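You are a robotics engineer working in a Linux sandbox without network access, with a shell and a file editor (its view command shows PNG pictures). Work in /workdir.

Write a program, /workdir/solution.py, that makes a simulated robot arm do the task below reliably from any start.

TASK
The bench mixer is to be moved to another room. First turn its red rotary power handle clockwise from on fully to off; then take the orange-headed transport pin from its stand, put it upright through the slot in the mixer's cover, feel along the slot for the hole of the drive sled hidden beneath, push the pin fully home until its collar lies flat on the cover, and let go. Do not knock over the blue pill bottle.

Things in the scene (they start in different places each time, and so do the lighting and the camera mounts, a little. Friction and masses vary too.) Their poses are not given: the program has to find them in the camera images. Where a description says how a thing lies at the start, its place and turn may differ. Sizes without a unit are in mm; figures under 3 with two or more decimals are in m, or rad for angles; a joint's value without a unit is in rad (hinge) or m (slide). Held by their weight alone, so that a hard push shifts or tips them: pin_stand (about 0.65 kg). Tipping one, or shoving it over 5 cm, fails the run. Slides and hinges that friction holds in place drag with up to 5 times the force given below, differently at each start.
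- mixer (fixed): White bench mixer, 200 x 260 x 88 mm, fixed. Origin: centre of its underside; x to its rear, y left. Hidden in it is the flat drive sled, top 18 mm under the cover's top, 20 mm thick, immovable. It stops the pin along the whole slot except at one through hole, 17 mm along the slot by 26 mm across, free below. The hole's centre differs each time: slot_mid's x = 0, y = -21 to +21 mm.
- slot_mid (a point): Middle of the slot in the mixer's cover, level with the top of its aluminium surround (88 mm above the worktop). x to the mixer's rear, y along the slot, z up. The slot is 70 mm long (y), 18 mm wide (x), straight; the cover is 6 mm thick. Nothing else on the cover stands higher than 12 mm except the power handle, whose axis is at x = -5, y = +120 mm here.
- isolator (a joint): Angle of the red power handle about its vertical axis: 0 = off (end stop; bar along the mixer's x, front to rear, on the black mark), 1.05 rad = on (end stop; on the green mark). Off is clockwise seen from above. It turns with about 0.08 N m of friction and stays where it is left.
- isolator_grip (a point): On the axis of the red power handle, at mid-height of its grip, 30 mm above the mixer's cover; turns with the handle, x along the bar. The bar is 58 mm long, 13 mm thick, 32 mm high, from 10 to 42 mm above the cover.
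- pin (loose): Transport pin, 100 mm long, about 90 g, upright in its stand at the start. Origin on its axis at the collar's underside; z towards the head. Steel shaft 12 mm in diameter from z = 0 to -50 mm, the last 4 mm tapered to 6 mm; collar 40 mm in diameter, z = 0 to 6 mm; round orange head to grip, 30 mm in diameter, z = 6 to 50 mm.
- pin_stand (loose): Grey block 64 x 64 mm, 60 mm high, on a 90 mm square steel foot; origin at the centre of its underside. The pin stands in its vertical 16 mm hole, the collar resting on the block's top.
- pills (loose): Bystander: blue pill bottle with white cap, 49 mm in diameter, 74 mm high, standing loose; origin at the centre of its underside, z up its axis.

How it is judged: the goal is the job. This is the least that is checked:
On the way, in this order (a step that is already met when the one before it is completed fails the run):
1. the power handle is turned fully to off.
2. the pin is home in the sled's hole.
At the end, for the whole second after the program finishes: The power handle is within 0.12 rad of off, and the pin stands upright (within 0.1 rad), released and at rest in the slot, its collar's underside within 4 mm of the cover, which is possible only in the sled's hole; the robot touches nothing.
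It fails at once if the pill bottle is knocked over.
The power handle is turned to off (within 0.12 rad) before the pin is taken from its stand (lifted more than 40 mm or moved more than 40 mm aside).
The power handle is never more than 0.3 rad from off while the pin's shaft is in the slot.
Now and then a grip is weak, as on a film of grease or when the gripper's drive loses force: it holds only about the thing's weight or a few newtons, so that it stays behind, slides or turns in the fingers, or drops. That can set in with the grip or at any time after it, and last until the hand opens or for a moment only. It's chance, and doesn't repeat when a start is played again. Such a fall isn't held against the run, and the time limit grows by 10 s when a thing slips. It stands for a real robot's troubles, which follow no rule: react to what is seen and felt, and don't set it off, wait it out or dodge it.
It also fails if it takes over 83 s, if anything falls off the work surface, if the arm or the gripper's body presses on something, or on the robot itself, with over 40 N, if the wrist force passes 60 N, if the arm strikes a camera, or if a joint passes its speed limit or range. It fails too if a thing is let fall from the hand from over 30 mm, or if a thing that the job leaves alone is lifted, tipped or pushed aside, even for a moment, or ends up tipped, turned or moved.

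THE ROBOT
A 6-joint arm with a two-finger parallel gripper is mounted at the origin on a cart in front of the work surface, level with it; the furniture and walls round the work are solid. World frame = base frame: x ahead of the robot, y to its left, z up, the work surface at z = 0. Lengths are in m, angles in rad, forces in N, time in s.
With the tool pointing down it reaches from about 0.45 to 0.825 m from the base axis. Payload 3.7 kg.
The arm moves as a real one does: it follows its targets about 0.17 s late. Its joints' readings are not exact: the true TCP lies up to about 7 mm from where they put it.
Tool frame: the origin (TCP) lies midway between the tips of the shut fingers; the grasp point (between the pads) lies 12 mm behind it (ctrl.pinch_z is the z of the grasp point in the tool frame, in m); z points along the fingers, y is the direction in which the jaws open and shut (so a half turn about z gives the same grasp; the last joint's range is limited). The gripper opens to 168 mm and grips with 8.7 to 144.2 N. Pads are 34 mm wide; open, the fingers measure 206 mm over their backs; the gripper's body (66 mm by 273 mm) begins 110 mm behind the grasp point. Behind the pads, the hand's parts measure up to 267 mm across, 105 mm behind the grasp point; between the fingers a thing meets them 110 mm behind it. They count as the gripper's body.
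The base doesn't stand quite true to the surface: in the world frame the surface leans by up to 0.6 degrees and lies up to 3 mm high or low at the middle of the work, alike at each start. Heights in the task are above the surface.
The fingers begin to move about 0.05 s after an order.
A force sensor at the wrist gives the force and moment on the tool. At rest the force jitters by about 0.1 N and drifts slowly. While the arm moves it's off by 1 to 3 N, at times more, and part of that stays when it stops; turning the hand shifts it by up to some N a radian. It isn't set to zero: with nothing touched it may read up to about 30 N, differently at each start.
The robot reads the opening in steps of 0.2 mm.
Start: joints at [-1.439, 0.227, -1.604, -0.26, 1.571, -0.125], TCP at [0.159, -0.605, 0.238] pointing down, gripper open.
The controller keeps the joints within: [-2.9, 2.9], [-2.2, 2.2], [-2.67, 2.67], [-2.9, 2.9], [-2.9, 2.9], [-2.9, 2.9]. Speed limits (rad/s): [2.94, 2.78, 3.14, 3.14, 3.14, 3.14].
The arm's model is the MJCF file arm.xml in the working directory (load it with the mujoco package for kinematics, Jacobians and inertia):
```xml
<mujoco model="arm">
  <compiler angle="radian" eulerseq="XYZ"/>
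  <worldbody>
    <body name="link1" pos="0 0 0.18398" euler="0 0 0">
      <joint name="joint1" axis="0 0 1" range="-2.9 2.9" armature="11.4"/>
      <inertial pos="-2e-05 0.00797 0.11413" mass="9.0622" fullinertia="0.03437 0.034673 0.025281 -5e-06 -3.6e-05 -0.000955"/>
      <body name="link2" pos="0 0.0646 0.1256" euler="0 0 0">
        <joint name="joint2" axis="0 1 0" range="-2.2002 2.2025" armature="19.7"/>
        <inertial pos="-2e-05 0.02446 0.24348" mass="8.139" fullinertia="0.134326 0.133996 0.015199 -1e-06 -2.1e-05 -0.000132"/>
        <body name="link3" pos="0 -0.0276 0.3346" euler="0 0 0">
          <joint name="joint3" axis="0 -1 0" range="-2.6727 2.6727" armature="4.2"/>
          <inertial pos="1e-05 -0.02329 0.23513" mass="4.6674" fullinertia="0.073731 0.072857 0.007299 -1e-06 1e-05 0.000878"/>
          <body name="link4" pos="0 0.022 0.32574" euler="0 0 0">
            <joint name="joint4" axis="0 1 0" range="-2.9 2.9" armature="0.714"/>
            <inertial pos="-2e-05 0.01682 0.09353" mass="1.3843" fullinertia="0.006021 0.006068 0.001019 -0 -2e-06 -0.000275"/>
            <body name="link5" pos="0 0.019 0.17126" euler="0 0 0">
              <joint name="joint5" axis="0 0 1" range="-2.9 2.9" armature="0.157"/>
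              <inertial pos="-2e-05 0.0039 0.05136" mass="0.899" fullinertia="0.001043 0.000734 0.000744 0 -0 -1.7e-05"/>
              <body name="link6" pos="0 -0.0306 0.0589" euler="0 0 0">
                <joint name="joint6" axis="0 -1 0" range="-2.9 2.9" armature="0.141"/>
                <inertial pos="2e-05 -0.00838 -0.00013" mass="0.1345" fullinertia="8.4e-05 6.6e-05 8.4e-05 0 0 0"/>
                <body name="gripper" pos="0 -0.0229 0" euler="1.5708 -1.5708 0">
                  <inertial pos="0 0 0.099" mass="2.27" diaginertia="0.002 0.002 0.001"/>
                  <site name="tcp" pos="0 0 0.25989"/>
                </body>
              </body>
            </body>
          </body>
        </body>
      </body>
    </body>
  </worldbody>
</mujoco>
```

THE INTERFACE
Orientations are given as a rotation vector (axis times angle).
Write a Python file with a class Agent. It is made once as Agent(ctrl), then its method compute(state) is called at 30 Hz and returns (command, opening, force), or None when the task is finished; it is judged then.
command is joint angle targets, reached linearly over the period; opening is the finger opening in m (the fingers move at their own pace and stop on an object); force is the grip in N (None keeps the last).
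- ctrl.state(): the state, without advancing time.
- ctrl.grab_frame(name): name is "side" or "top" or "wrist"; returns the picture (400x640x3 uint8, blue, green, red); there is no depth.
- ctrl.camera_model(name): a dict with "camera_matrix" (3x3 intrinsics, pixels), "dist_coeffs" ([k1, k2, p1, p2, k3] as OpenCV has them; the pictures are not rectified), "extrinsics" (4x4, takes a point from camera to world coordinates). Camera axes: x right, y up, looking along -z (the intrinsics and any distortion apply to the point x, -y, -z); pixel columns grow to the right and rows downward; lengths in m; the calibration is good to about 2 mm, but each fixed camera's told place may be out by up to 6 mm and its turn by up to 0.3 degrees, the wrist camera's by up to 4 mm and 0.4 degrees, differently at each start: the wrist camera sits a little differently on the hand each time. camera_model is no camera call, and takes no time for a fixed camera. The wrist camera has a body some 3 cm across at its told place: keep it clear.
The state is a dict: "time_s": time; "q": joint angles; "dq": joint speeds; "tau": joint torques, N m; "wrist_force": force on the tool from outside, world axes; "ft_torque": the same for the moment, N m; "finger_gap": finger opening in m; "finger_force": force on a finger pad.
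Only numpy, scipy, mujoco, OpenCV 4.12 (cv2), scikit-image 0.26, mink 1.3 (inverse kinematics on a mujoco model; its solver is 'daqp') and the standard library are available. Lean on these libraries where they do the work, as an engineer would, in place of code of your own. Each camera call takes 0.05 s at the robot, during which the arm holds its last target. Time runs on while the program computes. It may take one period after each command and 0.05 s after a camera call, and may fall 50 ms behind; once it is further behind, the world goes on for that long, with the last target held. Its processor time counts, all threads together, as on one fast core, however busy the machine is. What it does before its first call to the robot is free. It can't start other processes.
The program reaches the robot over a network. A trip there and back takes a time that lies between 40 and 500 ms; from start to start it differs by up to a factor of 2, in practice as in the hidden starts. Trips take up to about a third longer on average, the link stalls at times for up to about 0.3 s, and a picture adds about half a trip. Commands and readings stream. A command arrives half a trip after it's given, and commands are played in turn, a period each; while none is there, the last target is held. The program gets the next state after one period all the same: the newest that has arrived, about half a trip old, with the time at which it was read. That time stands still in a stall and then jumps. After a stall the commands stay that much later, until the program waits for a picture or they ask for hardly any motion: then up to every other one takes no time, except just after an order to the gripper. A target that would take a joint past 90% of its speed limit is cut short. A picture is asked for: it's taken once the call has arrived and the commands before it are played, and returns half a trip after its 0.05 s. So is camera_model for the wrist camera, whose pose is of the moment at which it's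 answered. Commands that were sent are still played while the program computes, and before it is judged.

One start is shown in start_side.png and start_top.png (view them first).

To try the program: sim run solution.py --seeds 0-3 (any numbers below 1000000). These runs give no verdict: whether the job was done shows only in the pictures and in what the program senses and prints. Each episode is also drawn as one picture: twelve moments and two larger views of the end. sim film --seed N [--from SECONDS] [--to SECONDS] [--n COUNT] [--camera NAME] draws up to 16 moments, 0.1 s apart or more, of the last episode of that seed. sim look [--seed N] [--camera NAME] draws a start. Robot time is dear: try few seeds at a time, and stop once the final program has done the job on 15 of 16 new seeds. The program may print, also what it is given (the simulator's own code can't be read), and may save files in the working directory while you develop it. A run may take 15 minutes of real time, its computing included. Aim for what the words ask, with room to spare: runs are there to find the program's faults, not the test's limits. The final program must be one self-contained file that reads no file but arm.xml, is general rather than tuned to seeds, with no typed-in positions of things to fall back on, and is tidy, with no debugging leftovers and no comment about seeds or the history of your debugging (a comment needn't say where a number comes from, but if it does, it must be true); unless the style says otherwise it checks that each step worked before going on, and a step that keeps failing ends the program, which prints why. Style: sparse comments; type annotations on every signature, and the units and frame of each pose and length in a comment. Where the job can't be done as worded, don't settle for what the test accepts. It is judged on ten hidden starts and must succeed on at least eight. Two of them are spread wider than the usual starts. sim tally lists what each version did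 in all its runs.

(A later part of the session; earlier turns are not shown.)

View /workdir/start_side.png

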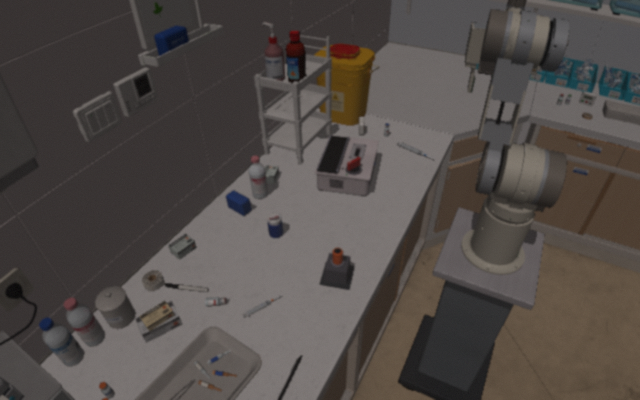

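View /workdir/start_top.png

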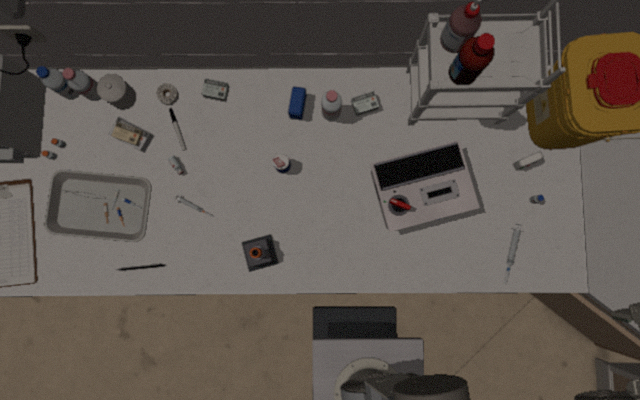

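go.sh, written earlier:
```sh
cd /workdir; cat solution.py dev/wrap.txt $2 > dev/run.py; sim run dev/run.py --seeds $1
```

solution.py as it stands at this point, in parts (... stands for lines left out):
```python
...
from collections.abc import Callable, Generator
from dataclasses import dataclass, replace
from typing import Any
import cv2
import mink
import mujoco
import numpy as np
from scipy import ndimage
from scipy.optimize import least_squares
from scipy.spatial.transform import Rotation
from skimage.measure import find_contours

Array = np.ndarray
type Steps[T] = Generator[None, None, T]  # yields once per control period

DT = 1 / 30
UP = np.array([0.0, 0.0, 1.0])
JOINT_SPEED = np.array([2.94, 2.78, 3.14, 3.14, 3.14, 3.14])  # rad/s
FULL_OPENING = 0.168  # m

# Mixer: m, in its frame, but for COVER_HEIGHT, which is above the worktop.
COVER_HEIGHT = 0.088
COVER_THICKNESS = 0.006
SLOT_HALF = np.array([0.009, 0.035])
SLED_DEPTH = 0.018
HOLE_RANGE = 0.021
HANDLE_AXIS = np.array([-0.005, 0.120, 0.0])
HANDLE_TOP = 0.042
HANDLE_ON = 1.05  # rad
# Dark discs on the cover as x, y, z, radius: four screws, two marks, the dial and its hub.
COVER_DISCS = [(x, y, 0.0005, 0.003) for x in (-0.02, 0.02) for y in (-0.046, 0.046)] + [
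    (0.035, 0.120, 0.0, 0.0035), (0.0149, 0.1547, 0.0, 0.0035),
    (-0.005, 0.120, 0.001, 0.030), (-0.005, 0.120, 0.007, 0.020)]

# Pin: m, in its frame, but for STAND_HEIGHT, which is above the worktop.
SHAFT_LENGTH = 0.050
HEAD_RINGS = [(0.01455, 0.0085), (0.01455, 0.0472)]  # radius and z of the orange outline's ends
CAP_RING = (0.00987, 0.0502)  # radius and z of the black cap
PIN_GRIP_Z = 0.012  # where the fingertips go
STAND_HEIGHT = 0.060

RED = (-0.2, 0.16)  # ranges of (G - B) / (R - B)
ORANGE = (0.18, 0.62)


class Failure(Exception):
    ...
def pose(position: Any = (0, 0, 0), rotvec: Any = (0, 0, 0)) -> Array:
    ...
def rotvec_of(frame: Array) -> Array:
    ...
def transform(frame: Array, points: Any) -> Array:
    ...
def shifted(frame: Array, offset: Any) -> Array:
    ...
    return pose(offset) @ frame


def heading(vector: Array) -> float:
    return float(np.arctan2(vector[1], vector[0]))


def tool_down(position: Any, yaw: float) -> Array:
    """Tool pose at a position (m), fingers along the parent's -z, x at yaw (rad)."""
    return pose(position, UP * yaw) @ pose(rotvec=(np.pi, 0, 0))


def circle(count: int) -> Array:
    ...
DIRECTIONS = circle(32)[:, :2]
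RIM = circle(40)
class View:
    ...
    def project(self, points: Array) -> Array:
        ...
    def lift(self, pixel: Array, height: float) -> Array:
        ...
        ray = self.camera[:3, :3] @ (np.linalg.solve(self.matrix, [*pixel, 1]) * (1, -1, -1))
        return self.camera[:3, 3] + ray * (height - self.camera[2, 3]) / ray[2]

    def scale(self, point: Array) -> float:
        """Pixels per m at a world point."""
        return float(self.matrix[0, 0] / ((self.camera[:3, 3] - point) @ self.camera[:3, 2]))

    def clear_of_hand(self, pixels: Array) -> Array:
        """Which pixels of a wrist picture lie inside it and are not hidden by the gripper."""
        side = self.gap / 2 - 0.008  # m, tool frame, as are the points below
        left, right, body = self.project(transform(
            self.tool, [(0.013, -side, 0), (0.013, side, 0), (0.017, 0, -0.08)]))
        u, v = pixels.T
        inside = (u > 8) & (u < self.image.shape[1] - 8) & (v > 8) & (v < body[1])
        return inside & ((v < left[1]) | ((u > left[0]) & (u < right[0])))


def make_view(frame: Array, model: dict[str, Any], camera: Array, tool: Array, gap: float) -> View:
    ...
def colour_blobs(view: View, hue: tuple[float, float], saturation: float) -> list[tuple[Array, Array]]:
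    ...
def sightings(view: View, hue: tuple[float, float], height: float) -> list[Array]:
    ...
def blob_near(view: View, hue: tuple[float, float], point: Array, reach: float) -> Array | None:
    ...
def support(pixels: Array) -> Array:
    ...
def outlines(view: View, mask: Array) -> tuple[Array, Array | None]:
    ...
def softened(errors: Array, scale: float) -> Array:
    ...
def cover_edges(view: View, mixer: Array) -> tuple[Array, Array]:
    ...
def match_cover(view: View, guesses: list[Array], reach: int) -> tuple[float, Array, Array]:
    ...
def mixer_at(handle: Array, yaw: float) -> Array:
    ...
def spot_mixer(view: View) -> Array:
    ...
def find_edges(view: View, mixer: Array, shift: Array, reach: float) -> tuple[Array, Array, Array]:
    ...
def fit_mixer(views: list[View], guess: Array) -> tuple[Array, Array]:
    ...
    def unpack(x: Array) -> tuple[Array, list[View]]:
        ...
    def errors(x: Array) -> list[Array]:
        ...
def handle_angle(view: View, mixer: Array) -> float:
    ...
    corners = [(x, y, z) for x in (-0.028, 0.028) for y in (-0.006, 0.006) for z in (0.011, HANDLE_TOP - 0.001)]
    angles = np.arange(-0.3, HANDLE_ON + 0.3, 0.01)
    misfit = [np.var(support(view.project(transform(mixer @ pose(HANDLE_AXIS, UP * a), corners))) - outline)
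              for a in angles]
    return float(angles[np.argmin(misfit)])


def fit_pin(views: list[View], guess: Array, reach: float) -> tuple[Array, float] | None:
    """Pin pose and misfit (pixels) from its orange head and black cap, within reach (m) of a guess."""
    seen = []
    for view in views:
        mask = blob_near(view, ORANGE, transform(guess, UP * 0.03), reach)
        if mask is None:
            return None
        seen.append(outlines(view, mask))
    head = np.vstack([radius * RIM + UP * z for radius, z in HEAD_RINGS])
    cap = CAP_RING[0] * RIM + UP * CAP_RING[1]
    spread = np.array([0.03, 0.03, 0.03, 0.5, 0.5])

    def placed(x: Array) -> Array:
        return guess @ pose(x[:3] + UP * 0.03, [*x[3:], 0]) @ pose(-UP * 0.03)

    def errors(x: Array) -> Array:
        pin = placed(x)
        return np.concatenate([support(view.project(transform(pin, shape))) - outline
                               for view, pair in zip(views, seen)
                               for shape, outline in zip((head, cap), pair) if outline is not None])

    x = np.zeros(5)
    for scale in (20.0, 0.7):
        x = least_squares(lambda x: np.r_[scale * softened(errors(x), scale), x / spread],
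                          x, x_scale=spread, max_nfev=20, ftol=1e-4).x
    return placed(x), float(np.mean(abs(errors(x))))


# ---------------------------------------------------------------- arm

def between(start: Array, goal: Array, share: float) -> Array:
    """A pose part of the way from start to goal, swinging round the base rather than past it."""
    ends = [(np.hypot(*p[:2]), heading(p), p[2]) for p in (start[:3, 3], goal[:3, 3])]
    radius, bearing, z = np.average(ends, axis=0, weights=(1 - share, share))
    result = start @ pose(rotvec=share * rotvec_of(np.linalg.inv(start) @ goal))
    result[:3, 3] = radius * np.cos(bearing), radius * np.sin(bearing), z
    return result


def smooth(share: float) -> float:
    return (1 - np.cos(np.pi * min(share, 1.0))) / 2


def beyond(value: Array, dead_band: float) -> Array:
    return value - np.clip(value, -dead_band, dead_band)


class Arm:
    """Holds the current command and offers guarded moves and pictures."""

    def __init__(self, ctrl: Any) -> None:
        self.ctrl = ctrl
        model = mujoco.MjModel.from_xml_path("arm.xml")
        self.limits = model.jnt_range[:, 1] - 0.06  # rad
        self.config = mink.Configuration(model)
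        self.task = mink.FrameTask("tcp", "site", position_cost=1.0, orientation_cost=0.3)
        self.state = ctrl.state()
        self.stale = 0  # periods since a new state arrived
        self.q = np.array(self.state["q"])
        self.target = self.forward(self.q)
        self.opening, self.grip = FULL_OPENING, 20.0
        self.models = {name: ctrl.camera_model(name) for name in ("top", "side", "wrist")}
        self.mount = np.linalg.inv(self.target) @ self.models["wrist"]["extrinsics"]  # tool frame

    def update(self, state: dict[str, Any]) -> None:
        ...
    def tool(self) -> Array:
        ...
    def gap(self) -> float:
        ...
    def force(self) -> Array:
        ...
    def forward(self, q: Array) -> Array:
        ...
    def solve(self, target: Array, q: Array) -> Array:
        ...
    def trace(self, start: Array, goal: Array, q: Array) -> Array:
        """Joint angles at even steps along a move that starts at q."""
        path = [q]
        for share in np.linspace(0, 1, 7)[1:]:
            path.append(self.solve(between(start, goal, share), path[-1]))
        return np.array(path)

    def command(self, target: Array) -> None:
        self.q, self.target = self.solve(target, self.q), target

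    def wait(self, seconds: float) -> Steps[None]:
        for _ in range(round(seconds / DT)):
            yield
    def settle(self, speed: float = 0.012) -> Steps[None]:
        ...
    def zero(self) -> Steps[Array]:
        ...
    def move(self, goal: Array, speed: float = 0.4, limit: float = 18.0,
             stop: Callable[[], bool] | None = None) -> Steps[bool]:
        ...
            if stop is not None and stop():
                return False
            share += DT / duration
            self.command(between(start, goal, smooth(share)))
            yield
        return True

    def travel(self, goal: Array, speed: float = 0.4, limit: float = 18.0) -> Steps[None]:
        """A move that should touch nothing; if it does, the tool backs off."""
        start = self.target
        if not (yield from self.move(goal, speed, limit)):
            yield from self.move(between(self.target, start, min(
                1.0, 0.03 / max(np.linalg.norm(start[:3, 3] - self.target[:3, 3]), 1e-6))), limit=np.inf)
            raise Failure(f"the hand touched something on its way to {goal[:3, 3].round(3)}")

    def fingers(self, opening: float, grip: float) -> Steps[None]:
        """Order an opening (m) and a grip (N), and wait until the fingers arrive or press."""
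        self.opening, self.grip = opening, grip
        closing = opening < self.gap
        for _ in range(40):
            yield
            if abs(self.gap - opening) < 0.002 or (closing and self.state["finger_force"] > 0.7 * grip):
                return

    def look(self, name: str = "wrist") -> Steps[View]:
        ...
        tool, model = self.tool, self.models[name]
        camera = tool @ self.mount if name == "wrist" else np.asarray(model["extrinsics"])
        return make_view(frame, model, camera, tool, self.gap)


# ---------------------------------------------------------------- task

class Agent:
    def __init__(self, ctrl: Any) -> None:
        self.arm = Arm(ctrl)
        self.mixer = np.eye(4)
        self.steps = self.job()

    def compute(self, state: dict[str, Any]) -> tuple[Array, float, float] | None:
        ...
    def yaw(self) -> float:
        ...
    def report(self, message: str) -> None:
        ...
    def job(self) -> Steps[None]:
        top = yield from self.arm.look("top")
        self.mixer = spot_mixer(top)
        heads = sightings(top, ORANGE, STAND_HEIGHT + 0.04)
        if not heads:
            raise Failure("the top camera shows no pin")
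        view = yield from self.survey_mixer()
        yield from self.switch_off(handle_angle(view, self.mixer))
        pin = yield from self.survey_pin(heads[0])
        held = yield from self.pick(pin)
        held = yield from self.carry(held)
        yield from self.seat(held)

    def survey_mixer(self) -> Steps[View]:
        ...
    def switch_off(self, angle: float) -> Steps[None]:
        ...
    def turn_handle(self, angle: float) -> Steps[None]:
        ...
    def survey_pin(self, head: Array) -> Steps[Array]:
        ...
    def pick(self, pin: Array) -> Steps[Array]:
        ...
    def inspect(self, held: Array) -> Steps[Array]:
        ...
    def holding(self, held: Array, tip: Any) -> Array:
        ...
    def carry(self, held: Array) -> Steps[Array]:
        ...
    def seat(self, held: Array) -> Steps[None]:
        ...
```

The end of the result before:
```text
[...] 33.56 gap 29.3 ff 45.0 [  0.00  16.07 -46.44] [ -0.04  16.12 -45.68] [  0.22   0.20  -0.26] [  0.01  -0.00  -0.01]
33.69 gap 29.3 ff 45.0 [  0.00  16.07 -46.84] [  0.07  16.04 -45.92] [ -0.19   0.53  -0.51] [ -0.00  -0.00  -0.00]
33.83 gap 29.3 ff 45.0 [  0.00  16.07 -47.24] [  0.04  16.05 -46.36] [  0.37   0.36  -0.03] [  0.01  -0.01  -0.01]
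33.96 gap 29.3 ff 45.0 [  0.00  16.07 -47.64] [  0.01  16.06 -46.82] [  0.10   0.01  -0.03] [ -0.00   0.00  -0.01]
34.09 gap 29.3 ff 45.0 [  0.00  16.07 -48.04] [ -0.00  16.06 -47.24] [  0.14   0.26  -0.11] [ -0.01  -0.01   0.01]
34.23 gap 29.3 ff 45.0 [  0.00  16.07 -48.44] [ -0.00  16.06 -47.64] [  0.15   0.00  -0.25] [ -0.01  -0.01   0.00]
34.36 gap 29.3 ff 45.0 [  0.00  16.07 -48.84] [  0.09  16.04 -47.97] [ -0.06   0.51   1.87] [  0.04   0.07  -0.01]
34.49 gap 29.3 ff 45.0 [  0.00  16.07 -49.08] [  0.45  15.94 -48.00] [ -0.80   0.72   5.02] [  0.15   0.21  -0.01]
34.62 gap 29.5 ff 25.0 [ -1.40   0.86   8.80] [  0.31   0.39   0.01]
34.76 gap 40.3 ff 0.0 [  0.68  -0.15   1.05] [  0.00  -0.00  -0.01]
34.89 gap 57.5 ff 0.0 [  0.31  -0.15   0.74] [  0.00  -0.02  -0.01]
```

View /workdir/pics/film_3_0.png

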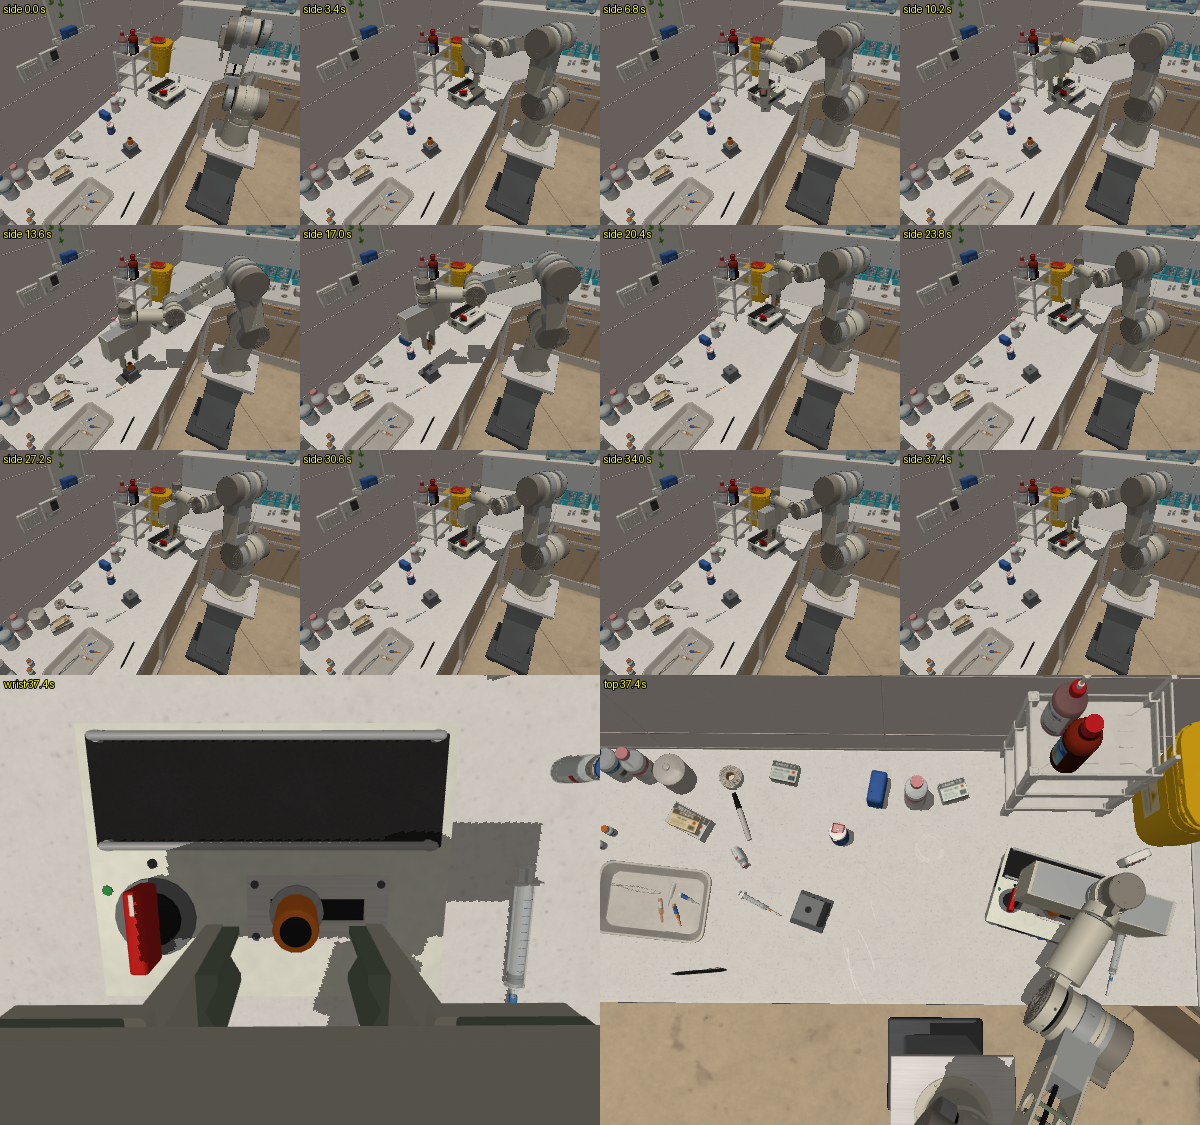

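```bash
cd /workdir; python - <<'E'
s=open('solution.py').read()

# ---- pin fitting
a=s.index("def fit_pin(");b=s.index("# ---------------------------------------------------------------- arm")
s=s[:a]+'''def head_points(eye: Array) -> Array:
    """The ends of the orange head as seen from eye, past the collar (m, pin frame)."""
    (radius, low), (_, high) = HEAD_RINGS
    ring, distance = radius * RIM, np.hypot(*eye[:2]) + 1e-6
    towards = ring[:, :2] @ eye[:2] / distance
    overhang = np.sqrt(towards ** 2 + COLLAR_RADIUS ** 2 - radius ** 2) - towards
    ends = np.clip(COLLAR_TOP - overhang * eye[2] / distance, low, high)
    return np.vstack([ring + UP * ends[:, None], ring + UP * high])


def fit_pin(views: list[View], guesses: list[Array], reach: float) -> list[tuple[float, Array]]:
    """Misfit (pixels) and pin pose for each guess, from an orange head within reach (m) of the first."""
    seen = []
    for view in views:
        mask = blob_near(view, ORANGE, transform(guesses[0], HEAD_MID), reach)
        if mask is None:
            raise Failure("the wrist camera does not see the pin")
        seen.append(outlines(view, mask))
    cap = CAP_RING[0] * RIM + UP * CAP_RING[1]
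    spread = np.array([0.02, 0.02, 0.02, 0.3, 0.3])

    def placed(x: Array, guess: Array) -> Array:
        return guess @ pose(x[:3] + HEAD_MID, [*x[3:], 0]) @ pose(-HEAD_MID)

    def errors(x: Array, guess: Array) -> Array:
        pin, result = placed(x, guess), []
        for view, pair in zip(views, seen):
            head = head_points((view.camera[:3, 3] - pin[:3, 3]) @ pin[:3, :3])
            result += [support(np.minimum(view.project(transform(pin, shape)), (np.inf, view.horizon))) - outline
                       for shape, outline in zip((head, cap), pair) if outline is not None]
        return np.concatenate(result)

    fits = []
    for guess in guesses:
        x = np.zeros(5)
        for scale in (20.0, 0.7):
            x = least_squares(lambda x: np.r_[scale * softened(errors(x, guess), scale), x / spread],
                              x, x_scale=spread, max_nfev=15, ftol=1e-3).x
        fits.append((float(np.mean(abs(errors(x, guess)))), placed(x, guess)))
    return fits


def shaft_contrast(view: View, pin: Array) -> float:
    """How well the picture shows the two edges of the shaft where a pin pose puts them (0 to 1)."""
    across = np.cross(pin[:3, 2], view.camera[:3, 3] - pin[:3, 3])
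    offsets = np.array([-0.0085, -0.0045, 0.0045, 0.0085])[:, None] * across / np.linalg.norm(across)
    axis = transform(pin, np.linspace(-0.042, -0.010, 12)[:, None] * UP)
    pixels = view.project((axis[:, None] + offsets).reshape(-1, 3))
    shade = ndimage.map_coordinates(view.image[..., 1], pixels.T[::-1], order=1, mode="nearest").reshape(-1, 4) + 10
    return float(np.minimum(abs(np.median(np.log(shade[:, [0, 3]] / shade[:, [1, 2]]), axis=0)), 0.5).sum())


def locate_pin(views: list[View], head: Array) -> Array:
    """Pose of a pin, upright or fallen, whose head is near a world point (m)."""
    upright = pose(head - HEAD_MID)
    misfit, pin = fit_pin(views, [upright], 0.07)[0]
    if misfit > 0.8 or tilt_of(pin) > 0.15:
        centre = transform(pin, HEAD_MID)
        lying = [pose(centre, axis * 1.3) @ pose(-HEAD_MID) for axis in circle(6)]
        fits = [(misfit, pin)] + fit_pin(views, lying, 0.05)
        misfit, pin = min(fits, key=lambda fit: fit[0] - np.mean([shaft_contrast(v, fit[1]) for v in views]))
    if misfit > 2.0:
        raise Failure("the orange patch in the wrist pictures does not fit the pin")
    return pin


'''+s[b:]
s=s.replace('''    def clear_of_hand(self''','''    @property
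    def horizon(self) -> float:
        """The row of a wrist picture below which the gripper's body hides everything."""
        return float(self.project(transform(self.tool, [BODY_EDGE]))[0, 1])

    def clear_of_hand(self''')
s=s.replace("left, right, body = self.project(transform(\n            self.tool, [(0.013, -side, 0), (0.013, side, 0), (0.017, 0, -0.08)]))","left, right = self.project(transform(self.tool, [(0.013, -side, 0), (0.013, side, 0)]))").replace("(v < body[1])","(v < self.horizon - 8)")
s=s.replace("FULL_OPENING = 0.168  # m\n",'''FULL_OPENING = 0.168  # m
BODY_EDGE = (0.033, 0.0, -0.132)  # m, tool frame: where the gripper's body cuts off the wrist camera's view
SWEEP_RADIUS = 0.79  # m from the base axis: a tilted hand is kept inside it
''')
s=s.replace("SHAFT_LENGTH = 0.050\n","TIP = np.array([0.0, 0.0, -0.050])\nHEAD_MID = np.array([0.0, 0.0, 0.028])\nCOLLAR_RADIUS = 0.020\nCOLLAR_TOP = 0.006\n")
s=s.replace("PIN_GRIP_Z = 0.012  # where the fingertips go\n","")
s=s.replace("HANDLE_ON =","MIXER_FOOTPRINT = np.array([(-0.070, -0.100), (0.140, 0.170)])\nRAIL_FRONT = 0.040\nRAIL_TOP = 0.012\nHANDLE_ON =")
s=s.replace('''def tool_down(''','''def tilt_of(frame: Array) -> float:
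    """Angle (rad) between a frame's z and its parent's."""
    return float(np.arccos(np.clip(frame[2, 2], -1, 1)))


def swing(start: Array, end: Array) -> Array:
    """The least rotation vector (rad) that takes one unit vector to another."""
    axis = np.cross(start, end)
    sine = np.linalg.norm(axis)
    return axis * np.arctan2(sine, start @ end) / max(sine, 1e-12)


def tool_down(''')

# ---- arm
a=s.index("def between(");b=s.index("def smooth(")
s=s[:a]+'''def coordinates(tool: Array) -> Array:
    """A tool pose as radius, bearing, z, yaw from the bearing, and lean from straight down (m, rad)."""
    lean, bearing = swing(-UP, tool[:3, 2]), heading(tool[:3, 3])
    yaw = heading((pose(rotvec=-UP * bearing) @ pose(rotvec=-lean) @ tool)[:3, 0])
    return np.r_[np.hypot(*tool[:2, 3]), bearing, tool[2, 3], yaw, lean]


def between(start: Array, goal: Array, share: float) -> Array:
    """A tool pose on a way that swings round the base and keeps the last joint off its limit."""
    radius, bearing, z, yaw, *lean = (1 - share) * coordinates(start) + share * coordinates(goal)
    return pose((radius * np.cos(bearing), radius * np.sin(bearing), z), lean) @ tool_down((0, 0, 0), bearing + yaw)


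def hand_points(opening: float) -> Array:
    """Points (m, tool frame) that bound the fingers and, with a margin, body, camera and wrist."""
    sections = [(0.008, 0.009, 0.0), (0.017, 0.018, -0.028), (0.017, 0.028, -0.06), (0.017, 0.04, -0.09)]
    fingers = [(a * x, b * (opening / 2 + y), z) for x, y, z in sections for a in (-1, 1) for b in (-1, 1)]
    body = [(x, y, z) for x in (-0.04, 0, 0.04) for y in np.linspace(-0.145, 0.145, 11) for z in (-0.11, -0.16, -0.21)]
    camera = [(0.11, y, z) for y in (-0.025, 0.025) for z in (-0.19, -0.25)]
    return np.vstack([fingers, body, camera, 0.06 * circle(8) - UP * 0.33])


'''+s[b:]
s=s.replace('''    def command(self''','''    def strain(self, target: Array) -> float:
        """How near a tool pose is to folding the arm onto itself or to a singularity: under 1 is safe."""
        try:
            q = self.trace(self.target, target, self.q)[-1]
        except Failure:
            return np.inf
        self.config.update(q)
        wrist = self.config.get_transform_frame_to_world("link4", "body").translation()  # m
        from_base = np.hypot(np.hypot(*wrist[:2]), max(wrist[2] - 0.31, 0))
        return float(max(abs(q[2]) / 2.5, abs(q[3]) / 2.0, abs(q[4] - np.pi / 2) / 1.25, abs(q[5]) / 2.8,
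                         0.21 / from_base, 0.13 / max(wrist[2], 1e-3)))

    def command(self''')
a=s.index("    def travel(");b=s.index("    def fingers(")
s=s[:a]+'''    def travel(self, goal: Array, speed: float = 0.4, limit: float = 18.0,
               stop: Callable[[], bool] | None = None) -> Steps[None]:
        """A move that should touch nothing; if it does, the tool backs off."""
        start = self.target
        if (yield from self.move(goal, speed, limit, stop)) or (stop is not None and stop()):
            return
        covered = np.linalg.norm(start[:3, 3] - self.target[:3, 3])
        yield from self.move(between(self.target, start, 0.03 / max(covered, 0.03)), limit=np.inf)
        raise Failure(f"the hand touched something on its way to {goal[:3, 3].round(3)}")

    def rise(self, height: float, speed: float = 0.4) -> Steps[None]:
        """Go straight up, if the TCP is below a height (m)."""
        if self.target[2, 3] < height - 0.002:
            yield from self.travel(shifted(self.target, UP * (height - self.target[2, 3])), speed, 30.0)

'''+s[b:]

# ---- task
a=s.index("class Agent:")
s=s[:a]+'''def holding(held: Array, base: Array, tip: Any, yaw: float) -> Array:
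    """Tool pose that stands a pin (held: tool frame) along base's z, tip (m) and yaw (rad) in base's frame."""
    tool = tool_down((0, 0, 0), yaw)
    tool = pose(rotvec=swing(tool[:3, :3] @ held[:3, 2], UP)) @ tool
    return base @ shifted(tool, tip - transform(tool @ held, TIP))


class Agent:
    def __init__(self, ctrl: Any) -> None:
        self.arm = Arm(ctrl)
        self.mixer = np.eye(4)
        self.handle = HANDLE_ON  # rad, as last seen
        self.stand: Array | None = None  # mouth of the stand's hole
        self.head: Array | None = None  # where the pin's head was left (m, world), if that is known
        self.held: Array | None = None  # the pin in the tool frame, while it is gripped
        self.steps = self.job()

    def compute(self, state: dict[str, Any]) -> tuple[Array, float, float] | None:
        self.arm.update(state)
        try:
            next(self.steps)
        except StopIteration:
            return None
        except Failure as failure:
            self.report(f"giving up: {failure}")
            return None
        return self.arm.q, self.arm.opening, self.arm.grip

    def report(self, message: str) -> None:
        print(f"{self.arm.state['time_s']:5.1f} s  {message}")

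    def job(self) -> Steps[None]:
        yield from self.persist(self.survey_bench, 3)
        yield from self.persist(self.survey_mixer, 3)
        yield from self.persist(self.switch_off, 5)
        yield from self.persist(self.place_pin, 7)
        yield from self.persist(self.switch_off, 2)
        self.report("done: the handle is off and the pin is home")

    def persist(self, step: Callable[[], Steps[None]], tries: int) -> Steps[None]:
        for _ in range(tries):
            try:
                return (yield from step())
            except Failure as failure:
                self.report(f"{step.__name__}: {failure}")
                yield
        raise Failure(f"{step.__name__} failed {tries} times")

    @property
    def yaw(self) -> float:
        return heading(self.mixer[:3, 0])

    # ------------------------------------------------------------ mixer and handle

    def survey_bench(self) -> Steps[None]:
        top = yield from self.arm.look("top")
        self.mixer = spot_mixer(top)
        heads = sightings(top, ORANGE, STAND_HEIGHT + 0.04)
        if not heads:
            raise Failure("the top camera shows no pin")
        self.head = heads[0]

    def survey_mixer(self) -> Steps[None]:
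        """Measure the mixer, and calibrate the wrist camera's mount, with the hand at two yaws."""
        arm, views = self.arm, []
        for turn, height in ((0.0, 0.125), (HANDLE_ON, 0.1)):
            above = self.mixer @ tool_down(HANDLE_AXIS / 2 + UP * height, turn)
            yield from arm.travel(above @ pose((-0.02, 0, 0)), 0.6)
            views.append((yield from arm.look()))
        self.mixer, correction = fit_mixer(views, self.mixer)
        arm.mount = arm.mount @ correction
        self.handle = handle_angle(replace(views[-1], camera=views[-1].camera @ correction), self.mixer)

    def switch_off(self) -> Steps[None]:
        if abs(self.handle) < OFF_TOLERANCE:
            return
        arm = self.arm
        arm.opening = 0.05
        yield from arm.rise(self.mixer[2, 3] + 0.055)
        yield from arm.travel(self.mixer @ tool_down(HANDLE_AXIS + UP * 0.06, self.handle))
        yield from arm.travel(self.mixer @ tool_down(HANDLE_GRIP, self.handle), 0.1, 12.0)
        yield from self.turn_handle()
        yield from arm.fingers(0.07, HANDLE_FORCE)
        yield from arm.rise(self.mixer[2, 3] + 0.095)
        self.handle = handle_angle((yield from arm.look()), self.mixer)
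        if abs(self.handle) >= OFF_TOLERANCE:
            raise Failure(f"the handle is still {self.handle:.2f} rad from off")
        self.report(f"the handle is at {self.handle:.2f} rad")

    def turn_handle(self) -> Steps[None]:
        """Grip the bar and turn it against its stop, yielding sideways so as not to bind."""
        arm = self.arm
        yield from arm.settle(0.03)
        rest = yield from arm.zero()
        yield from arm.fingers(0.0, HANDLE_FORCE)
        centre, ticks = HANDLE_GRIP, round((0.5 + 1.1 * abs(self.handle)) / DT)
        for tick in range(1, ticks + 11):
            load = (arm.force - rest) @ self.mixer[:3, :3]
            if np.linalg.norm(load) > 35:
                return
            if not arm.stale:
                centre = centre + give_way(load) * DT
            angle = self.handle - (self.handle + 0.035) * smooth(tick / ticks)
            arm.command(self.mixer @ tool_down(centre, angle))
            yield

    # ------------------------------------------------------------ pin

    def place_pin(self) -> Steps[None]:
        """Take the job from wherever the pin now is to its being home."""
        if self.gripping():
            yield from self.put_back()
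        pin = yield from self.find_pin()
        if not self.is_home(pin):
            yield from self.pick(pin)
            yield from self.insert()
            view = yield from self.arm.look()
            pin = locate_pin([view], self.head)
            self.handle = handle_angle(view, self.mixer)
            if not self.is_home(pin):
                raise Failure("the released pin is not home")
        self.report(f"the pin's collar is at {(1000 * self.in_slot(pin)[:3, 3]).round(1)} mm in the slot's frame")

    def in_slot(self, frame: Array) -> Array:
        return np.linalg.inv(self.mixer) @ frame

    def is_home(self, pin: Array) -> bool:
        local = self.in_slot(pin)
        return bool((abs(local[:3, 3]) < (0.01, SLOT_HALF[1], 0.007)).all()) and tilt_of(local) < 0.1

    def lost(self) -> bool:
        return self.arm.gap < 0.024

    def gripping(self) -> bool:
        return self.held is not None and not self.lost()

    def check_grip(self) -> None:
        if self.lost():
            raise Failure("the pin slipped out of the fingers")

    def find_pin(self) -> Steps[Array]:
        arm, views = self.arm, []
        arm.opening, self.held = 0.08, None
        if self.head is None:
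            yield from self.search()
        head, self.head = self.head, None
        height = head[2] + 0.04 if self.stand is None else max(head[2] + 0.06, 0.16)
        yield from arm.rise(self.mixer[2, 3] + 0.095)
        for offset in ((-0.06, 0, -0.045), (0, 0, 0)):
            yield from arm.travel(tool_down([*head[:2], height], self.yaw) @ pose(offset), 0.5)
            views.append((yield from arm.look()))
        pin = locate_pin(views, head)
        if self.stand is None:
            self.stand = pose(pin[:3, 3], UP * self.yaw)
        return pin

    def search(self) -> Steps[None]:
        """Look for a fallen pin, and see that it has not knocked the handle."""
        arm = self.arm
        yield from arm.rise(0.2)
        yield from arm.travel(self.mixer @ tool_down(HANDLE_AXIS + (-0.02, 0.03, 0.2), 0.0), 0.5)
        view = yield from arm.look()
        self.handle = handle_angle(view, self.mixer)
        yield from self.switch_off()
        if not sightings(view, ORANGE, 0.03):
            yield from arm.travel(arm.parked, 0.7)
            view = yield from arm.look("top")
        for height in (COVER_HEIGHT + 0.02, 0.02):
            for head in sightings(view, ORANGE, height)[:1]:
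                if height < COVER_HEIGHT or self.ground(head[None])[0] > 0.05:
                    self.head = head
                    return
        raise Failure("no camera sees the pin")

    def ground(self, points: Array) -> Array:
        """Height (m, world) of the worktop, the stand or the mixer under world points."""
        local = transform(np.linalg.inv(self.mixer), points)[:, :2]
        heights = np.full(len(points), -COVER_HEIGHT)
        if self.stand is not None:
            heights[np.linalg.norm(points[:, :2] - self.stand[:2, 3], axis=1) < 0.046] += STAND_HEIGHT
        on_mixer = ((local > MIXER_FOOTPRINT[0]) & (local < MIXER_FOOTPRINT[1])).all(axis=1)
        heights[on_mixer] = np.where(local[on_mixer, 0] > RAIL_FRONT, RAIL_TOP, 0.0)
        heights[(abs(local - HANDLE_AXIS[:2]) < (0.036, 0.016)).all(axis=1)] = HANDLE_TOP
        return heights + self.mixer[2, 3]

    def awkwardness(self, tool: Array) -> float:
        """Under 1 for a tool pose that the arm reaches safely and that keeps the hand clear."""
        points = transform(tool, hand_points(PIN_OPENING))
        if (points[:, 2] - self.ground(points)).min() < -0.004:
            return np.inf
        return max(self.arm.strain(tool), np.hypot(*points[:, :2].T).max() / SWEEP_RADIUS)

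    def choose_yaw(self, held: Array, base: Array) -> tuple[float, float]:
        """Awkwardness and yaw (rad, base's frame) of the best way to push a held pin down there."""
        if held[2, 2] < -np.cos(0.2):
            return 0.0, 0.0
        return min((self.awkwardness(holding(held, base, TIP, yaw)), yaw) for yaw in np.linspace(-2.6, 2.6, 13))

    def plan_grasp(self, pin: Array) -> Array:
        """Tool pose on the head. A fallen pin is taken aslant, so that it can be turned upright."""
        tilt, lean = tilt_of(pin), heading(pin[:3, 2])
        if tilt < 0.12:
            return tool_down(transform(pin, UP * 0.012), self.yaw)
        best = (1.08, None)
        for turn in (0.0, np.pi):
            for share in (0.4, 0.5, 0.3, 0.2, 0.1):
                grasp = (pose(transform(pin, HEAD_MID) + UP * 0.002, UP * lean) @ pose(rotvec=(0, share * tilt, 0))
                         @ tool_down(-UP * 0.0115, turn))
                cost = self.awkwardness(grasp)
                if cost < best[0]:
                    cost = max(cost, self.choose_yaw(np.linalg.inv(grasp) @ pin, self.mixer)[0])
                if cost < 1:
                    return grasp
                if cost < best[0]:
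                    best = (cost, grasp)
        if best[1] is None:
            raise Failure("the pin lies where the hand cannot take it safely")
        return best[1]

    def pick(self, pin: Array) -> Steps[None]:
        arm = self.arm
        grasp = self.plan_grasp(pin)
        standoff = grasp @ pose(-UP * 0.05)
        arm.opening = PIN_OPENING
        if tilt_of(pin) >= 0.12:
            height = max(standoff[2, 3], 0.19)
            yield from arm.rise(height)
            yield from arm.travel(shifted(standoff, UP * (height - standoff[2, 3])))
        yield from arm.travel(standoff, 0.3, 12.0)
        self.head = transform(pin, HEAD_MID)
        if not (yield from arm.move(grasp, 0.1, 8.0)):
            short = np.linalg.norm(arm.target[:3, 3] - grasp[:3, 3])
            yield from arm.move(shifted(arm.target, UP * 0.002), limit=np.inf)
            if short > 0.012:
                raise Failure("the fingers met something on their way to the pin")
        yield from arm.settle(0.03)
        yield from arm.fingers(0.0, PIN_FORCE)
        if not 0.026 < arm.gap < 0.035:
            yield from arm.fingers(PIN_OPENING, PIN_FORCE)
            raise Failure("the fingers did not close on the pin's head")
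        self.held, self.head = np.linalg.inv(arm.target) @ pin, None
        yield from arm.rise(arm.target[2, 3] + 0.025, 0.1)
        risen = transform((yield from self.inspect()), HEAD_MID)[2] - transform(pin, HEAD_MID)[2]
        if risen < 0.019:
            yield from arm.move(shifted(arm.target, -UP * max(risen, 0)), 0.05, 5.0)
            yield from self.release()
            raise Failure("the pin slid in the fingers as it was lifted")

    def inspect(self) -> Steps[Array]:
        """Measure how the pin sits in the fingers; returns its pose in the world."""
        self.check_grip()
        view = yield from self.arm.look()
        self.check_grip()
        _, pin = fit_pin([view], [view.tool @ self.held], 0.05)[0]
        self.held = np.linalg.inv(view.tool) @ pin
        return pin

    def release(self) -> Steps[None]:
        arm = self.arm
        self.head, self.held = transform(arm.tool @ self.held, HEAD_MID), None
        yield from arm.fingers(PIN_OPENING, 20.0)
        arm.opening = 0.08
        yield from arm.rise(self.head[2] + 0.055)

    def carry(self, base: Array, tip: Array) -> Steps[float]:
        """Bring the pin's tip over a point (m, base's frame); returns the yaw chosen (rad)."""
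        arm = self.arm
        _, yaw = self.choose_yaw(self.held, base)
        goal = holding(self.held, base, tip + UP * 0.015, yaw)
        height = self.mixer[2, 3] + HANDLE_TOP + 0.02 + np.linalg.norm(transform(self.held, TIP))
        way = [(shifted(arm.target, UP * max(height - arm.target[2, 3], 0)), 0.25),
               (shifted(goal, UP * (height - goal[2, 3])), 0.35), (goal, 0.25)]
        for waypoint, speed in way:
            yield from arm.travel(waypoint, speed, 12.0, self.lost)
            self.check_grip()
        yield from self.inspect()
        yield from arm.travel(holding(self.held, base, tip + UP * 0.006, yaw), limit=8.0)
        return yaw

    def put_back(self) -> Steps[None]:
        """Return the pin to its stand, to be gripped afresh."""
        yield from self.inspect()
        yaw = yield from self.carry(self.stand, np.zeros(3))
        yield from self.arm.settle(0.03)
        rest = yield from self.arm.zero()
        yield from self.push(self.stand, yaw, rest)
        if (yield from self.inspect())[2, 3] > self.stand[2, 3] + 0.02:
            raise Failure("the pin does not go back into its stand")
        yield from self.release()
        yield from self.arm.travel(tool_down(self.arm.target[:3, 3] + UP * 0.03, self.yaw))

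    def insert(self) -> Steps[None]:
        arm = self.arm
        yaw = yield from self.carry(self.mixer, np.array([0, -HOLE_RANGE, 0]))
        yield from arm.settle(0.03)
        rest = yield from arm.zero()
        for _ in range(4):
            yield from self.feel(yaw, rest)
            yield from self.push(self.mixer, yaw, rest)
            if self.is_home((yield from self.inspect())):
                yield from self.release()
                yield from arm.travel(tool_down(arm.target[:3, 3], self.yaw))
                return
        raise Failure("the pin does not go home")

    def tip_in(self, base: Array, tool: Array) -> Array:
        """The held pin's tip (m, base's frame) for a tool pose."""
        return transform(np.linalg.inv(base) @ tool @ self.held, TIP)

    def nudge(self, base: Array, velocity: Array) -> None:
        """Advance the target for one period (m/s, base's frame), unless the readings have stalled."""
        self.check_grip()
        if not self.arm.stale:
            self.arm.command(shifted(self.arm.target, base[:3, :3] @ velocity * DT))

    def feel(self, yaw: float, rest: Array) -> Steps[None]:
        """Press the tip lightly on the sled and draw it along the slot until it sinks."""
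        arm = self.arm
        for _ in range(round(14 / DT)):
            load = (arm.force - rest) @ self.mixer[:3, :3]
            tip, aim = self.tip_in(self.mixer, arm.tool), self.tip_in(self.mixer, arm.target)
            self.dbg = (aim, tip, load)
            if tip[2] < -SLED_DEPTH - 0.006:
                return
            if tip[1] > HOLE_RANGE + 0.004 or np.linalg.norm(load) > 30:
                break
            velocity = give_way(load)
            if load[2] > 2:
                velocity[2] = np.clip(2e-4 * (load[2] - FEEL_FORCE), -0.003, 0.005)
            else:
                velocity[2] = -0.015 if aim[2] > -SLED_DEPTH + 0.006 else -0.005
            if load[2] > 2.5 and tip[2] < -SLED_DEPTH / 2 and load[1] > -4 - load[2]:
                velocity[1] = 0.009
            self.nudge(self.mixer, velocity)
            yield
        raise Failure("the tip found no hole along the slot")

    def push(self, base: Array, yaw: float, rest: Array) -> Steps[None]:
        """Push the pin down a hole, yielding to its walls, until something stops it."""
        arm, pressed = self.arm, 0
        for _ in range(round(10 / DT)):
            load = (arm.force - rest) @ base[:3, :3]
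            aim = self.tip_in(base, arm.target)
            self.dbg = (aim, self.tip_in(base, arm.tool), load)
            pressed = pressed + 1 if load[2] > 0.7 * PUSH_FORCE and not arm.stale else 0
            if pressed > 4 or aim[2] < TIP[2] - 0.015 or transform(np.linalg.inv(base), arm.target[:3, 3])[2] < 0.002:
                return
            velocity = give_way(load)
            if load[2] > 2.5:
                velocity[2] = np.clip(3e-4 * (load[2] - PUSH_FORCE), -0.003, 0.005)
            else:
                velocity[2] = -0.018 if aim[2] > TIP[2] + 0.006 else -0.005
            self.nudge(base, velocity)
            yield
'''
s=s.replace("yaw: float, rest: Array","rest: Array").replace("self.feel(yaw, rest)","self.feel(rest)").replace(", yaw, rest)",", rest)").replace("yaw = yield from self.carry","yield from self.carry").replace("        return yaw\n","").replace("tip: Array) -> Steps[float]","tip: Array) -> Steps[None]").replace("; returns the yaw chosen (rad)","")
a=s.index("def beyond(");b=s.index("class Arm:")
s=s[:a]+'''def give_way(load: Array) -> Array:
    """Velocity (m/s) that relieves a load (N), in the load's axes."""
    return np.clip(1.5e-4 * (load - np.clip(load, -2.5, 2.5)), -0.003, 0.003)


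'''+s[b:]
s=s.replace("self.target = self.forward(self.q)","self.target = self.parked = self.forward(self.q)")
s=s.replace("RED = (","""HANDLE_FORCE = 25.0  # N
PIN_FORCE = 60.0  # N
FEEL_FORCE = 6.0  # N
PUSH_FORCE = 10.0  # N
PIN_OPENING = 0.054  # m
OFF_TOLERANCE = 0.055  # rad

RED = (""").replace("HANDLE_TOP = ","HANDLE_GRIP = np.array([-0.005, 0.120, 0.018])  # where the fingertips go\nHANDLE_TOP = ",1)
open('solution.py','w').write(s)
E
cat > dev/t2.py <<'E'
import sys;sys.path.insert(0,'.')
from solution import *
import pickle
D=pickle.load(open('dev/log_214505.pkl','rb'))
n,f,st,mount=D['pics'][-1];m=D['models']['wrist']
v=make_view(f,m,mount,np.eye(4),0);print(v.horizon, np.abs(np.diff(v.image[300:345,320,2])).argmax()+300)
n,f,st,mount=D['pics'][-2];v=make_view(f,m,mount,np.eye(4),0);print(v.horizon, v.image[318:336,320,2].round())
E
python dev/t2.py
cat > dev/drop.txt <<'E'
def _hook(s,st):
    if s.held is not None and not hasattr(s,'_t') and s.arm.target[2,3]>.19 and np.linalg.norm(s.arm.target[:2,3]-s.stand[:2,3])>DROP_AT:
        s._t=st['time_s'];print('FORCED DROP',s._t,s.arm.target[:3,3]);s.arm.opening=.04
    if hasattr(s,'_t') and not hasattr(s,'_u') and st['time_s']>s._t+.3: s._u=1;s.arm.opening=0.
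Agent.hook=_hook
DROP_AT=.1
E
bash dev/go.sh 1 dev/drop.txt
```

```text
329.81079785108227 332
329.81079785108227 [235. 235. 236. 236. 235. 235. 236. 236. 236. 235. 235. 235. 232. 216.
 176. 131. 108. 103.]
seed 1: ran (65.0 s, 0.7 s of it while the program computed)
  peaks (forces smoothed over 0.04 s; joint_speed as a share of its limit): {'wrist_N': 11.21, 'joint_speed': 0.57}
  printed:
      9.8 s  the handle is at 0.01 rad
     16.4 s  place_pin: the pin slid in the fingers as it was lifted
    FORCED DROP 23.3083 [0.599  0.1879 0.2093]
     23.9 s  place_pin: the pin slipped out of the fingers
     31.2 s  place_pin: the pin lies where the hand cannot take it safely
     39.3 s  place_pin: the pin lies where the hand cannot take it safely
     47.4 s  place_pin: the pin lies where the hand cannot take it safely
     55.4 s  place_pin: the pin lies where the hand cannot take it safely
     63.5 s  place_pin: the pin lies where the hand cannot take it safely
     63.6 s  giving up: place_pin failed 7 times
    log 214719 mixer [ 0.4928 -0.1622  0.0865] [-0.0041  0.0146  0.2589]
seed 1 drawn, picture: /workdir/pics/film_4_1.png
1 run
```

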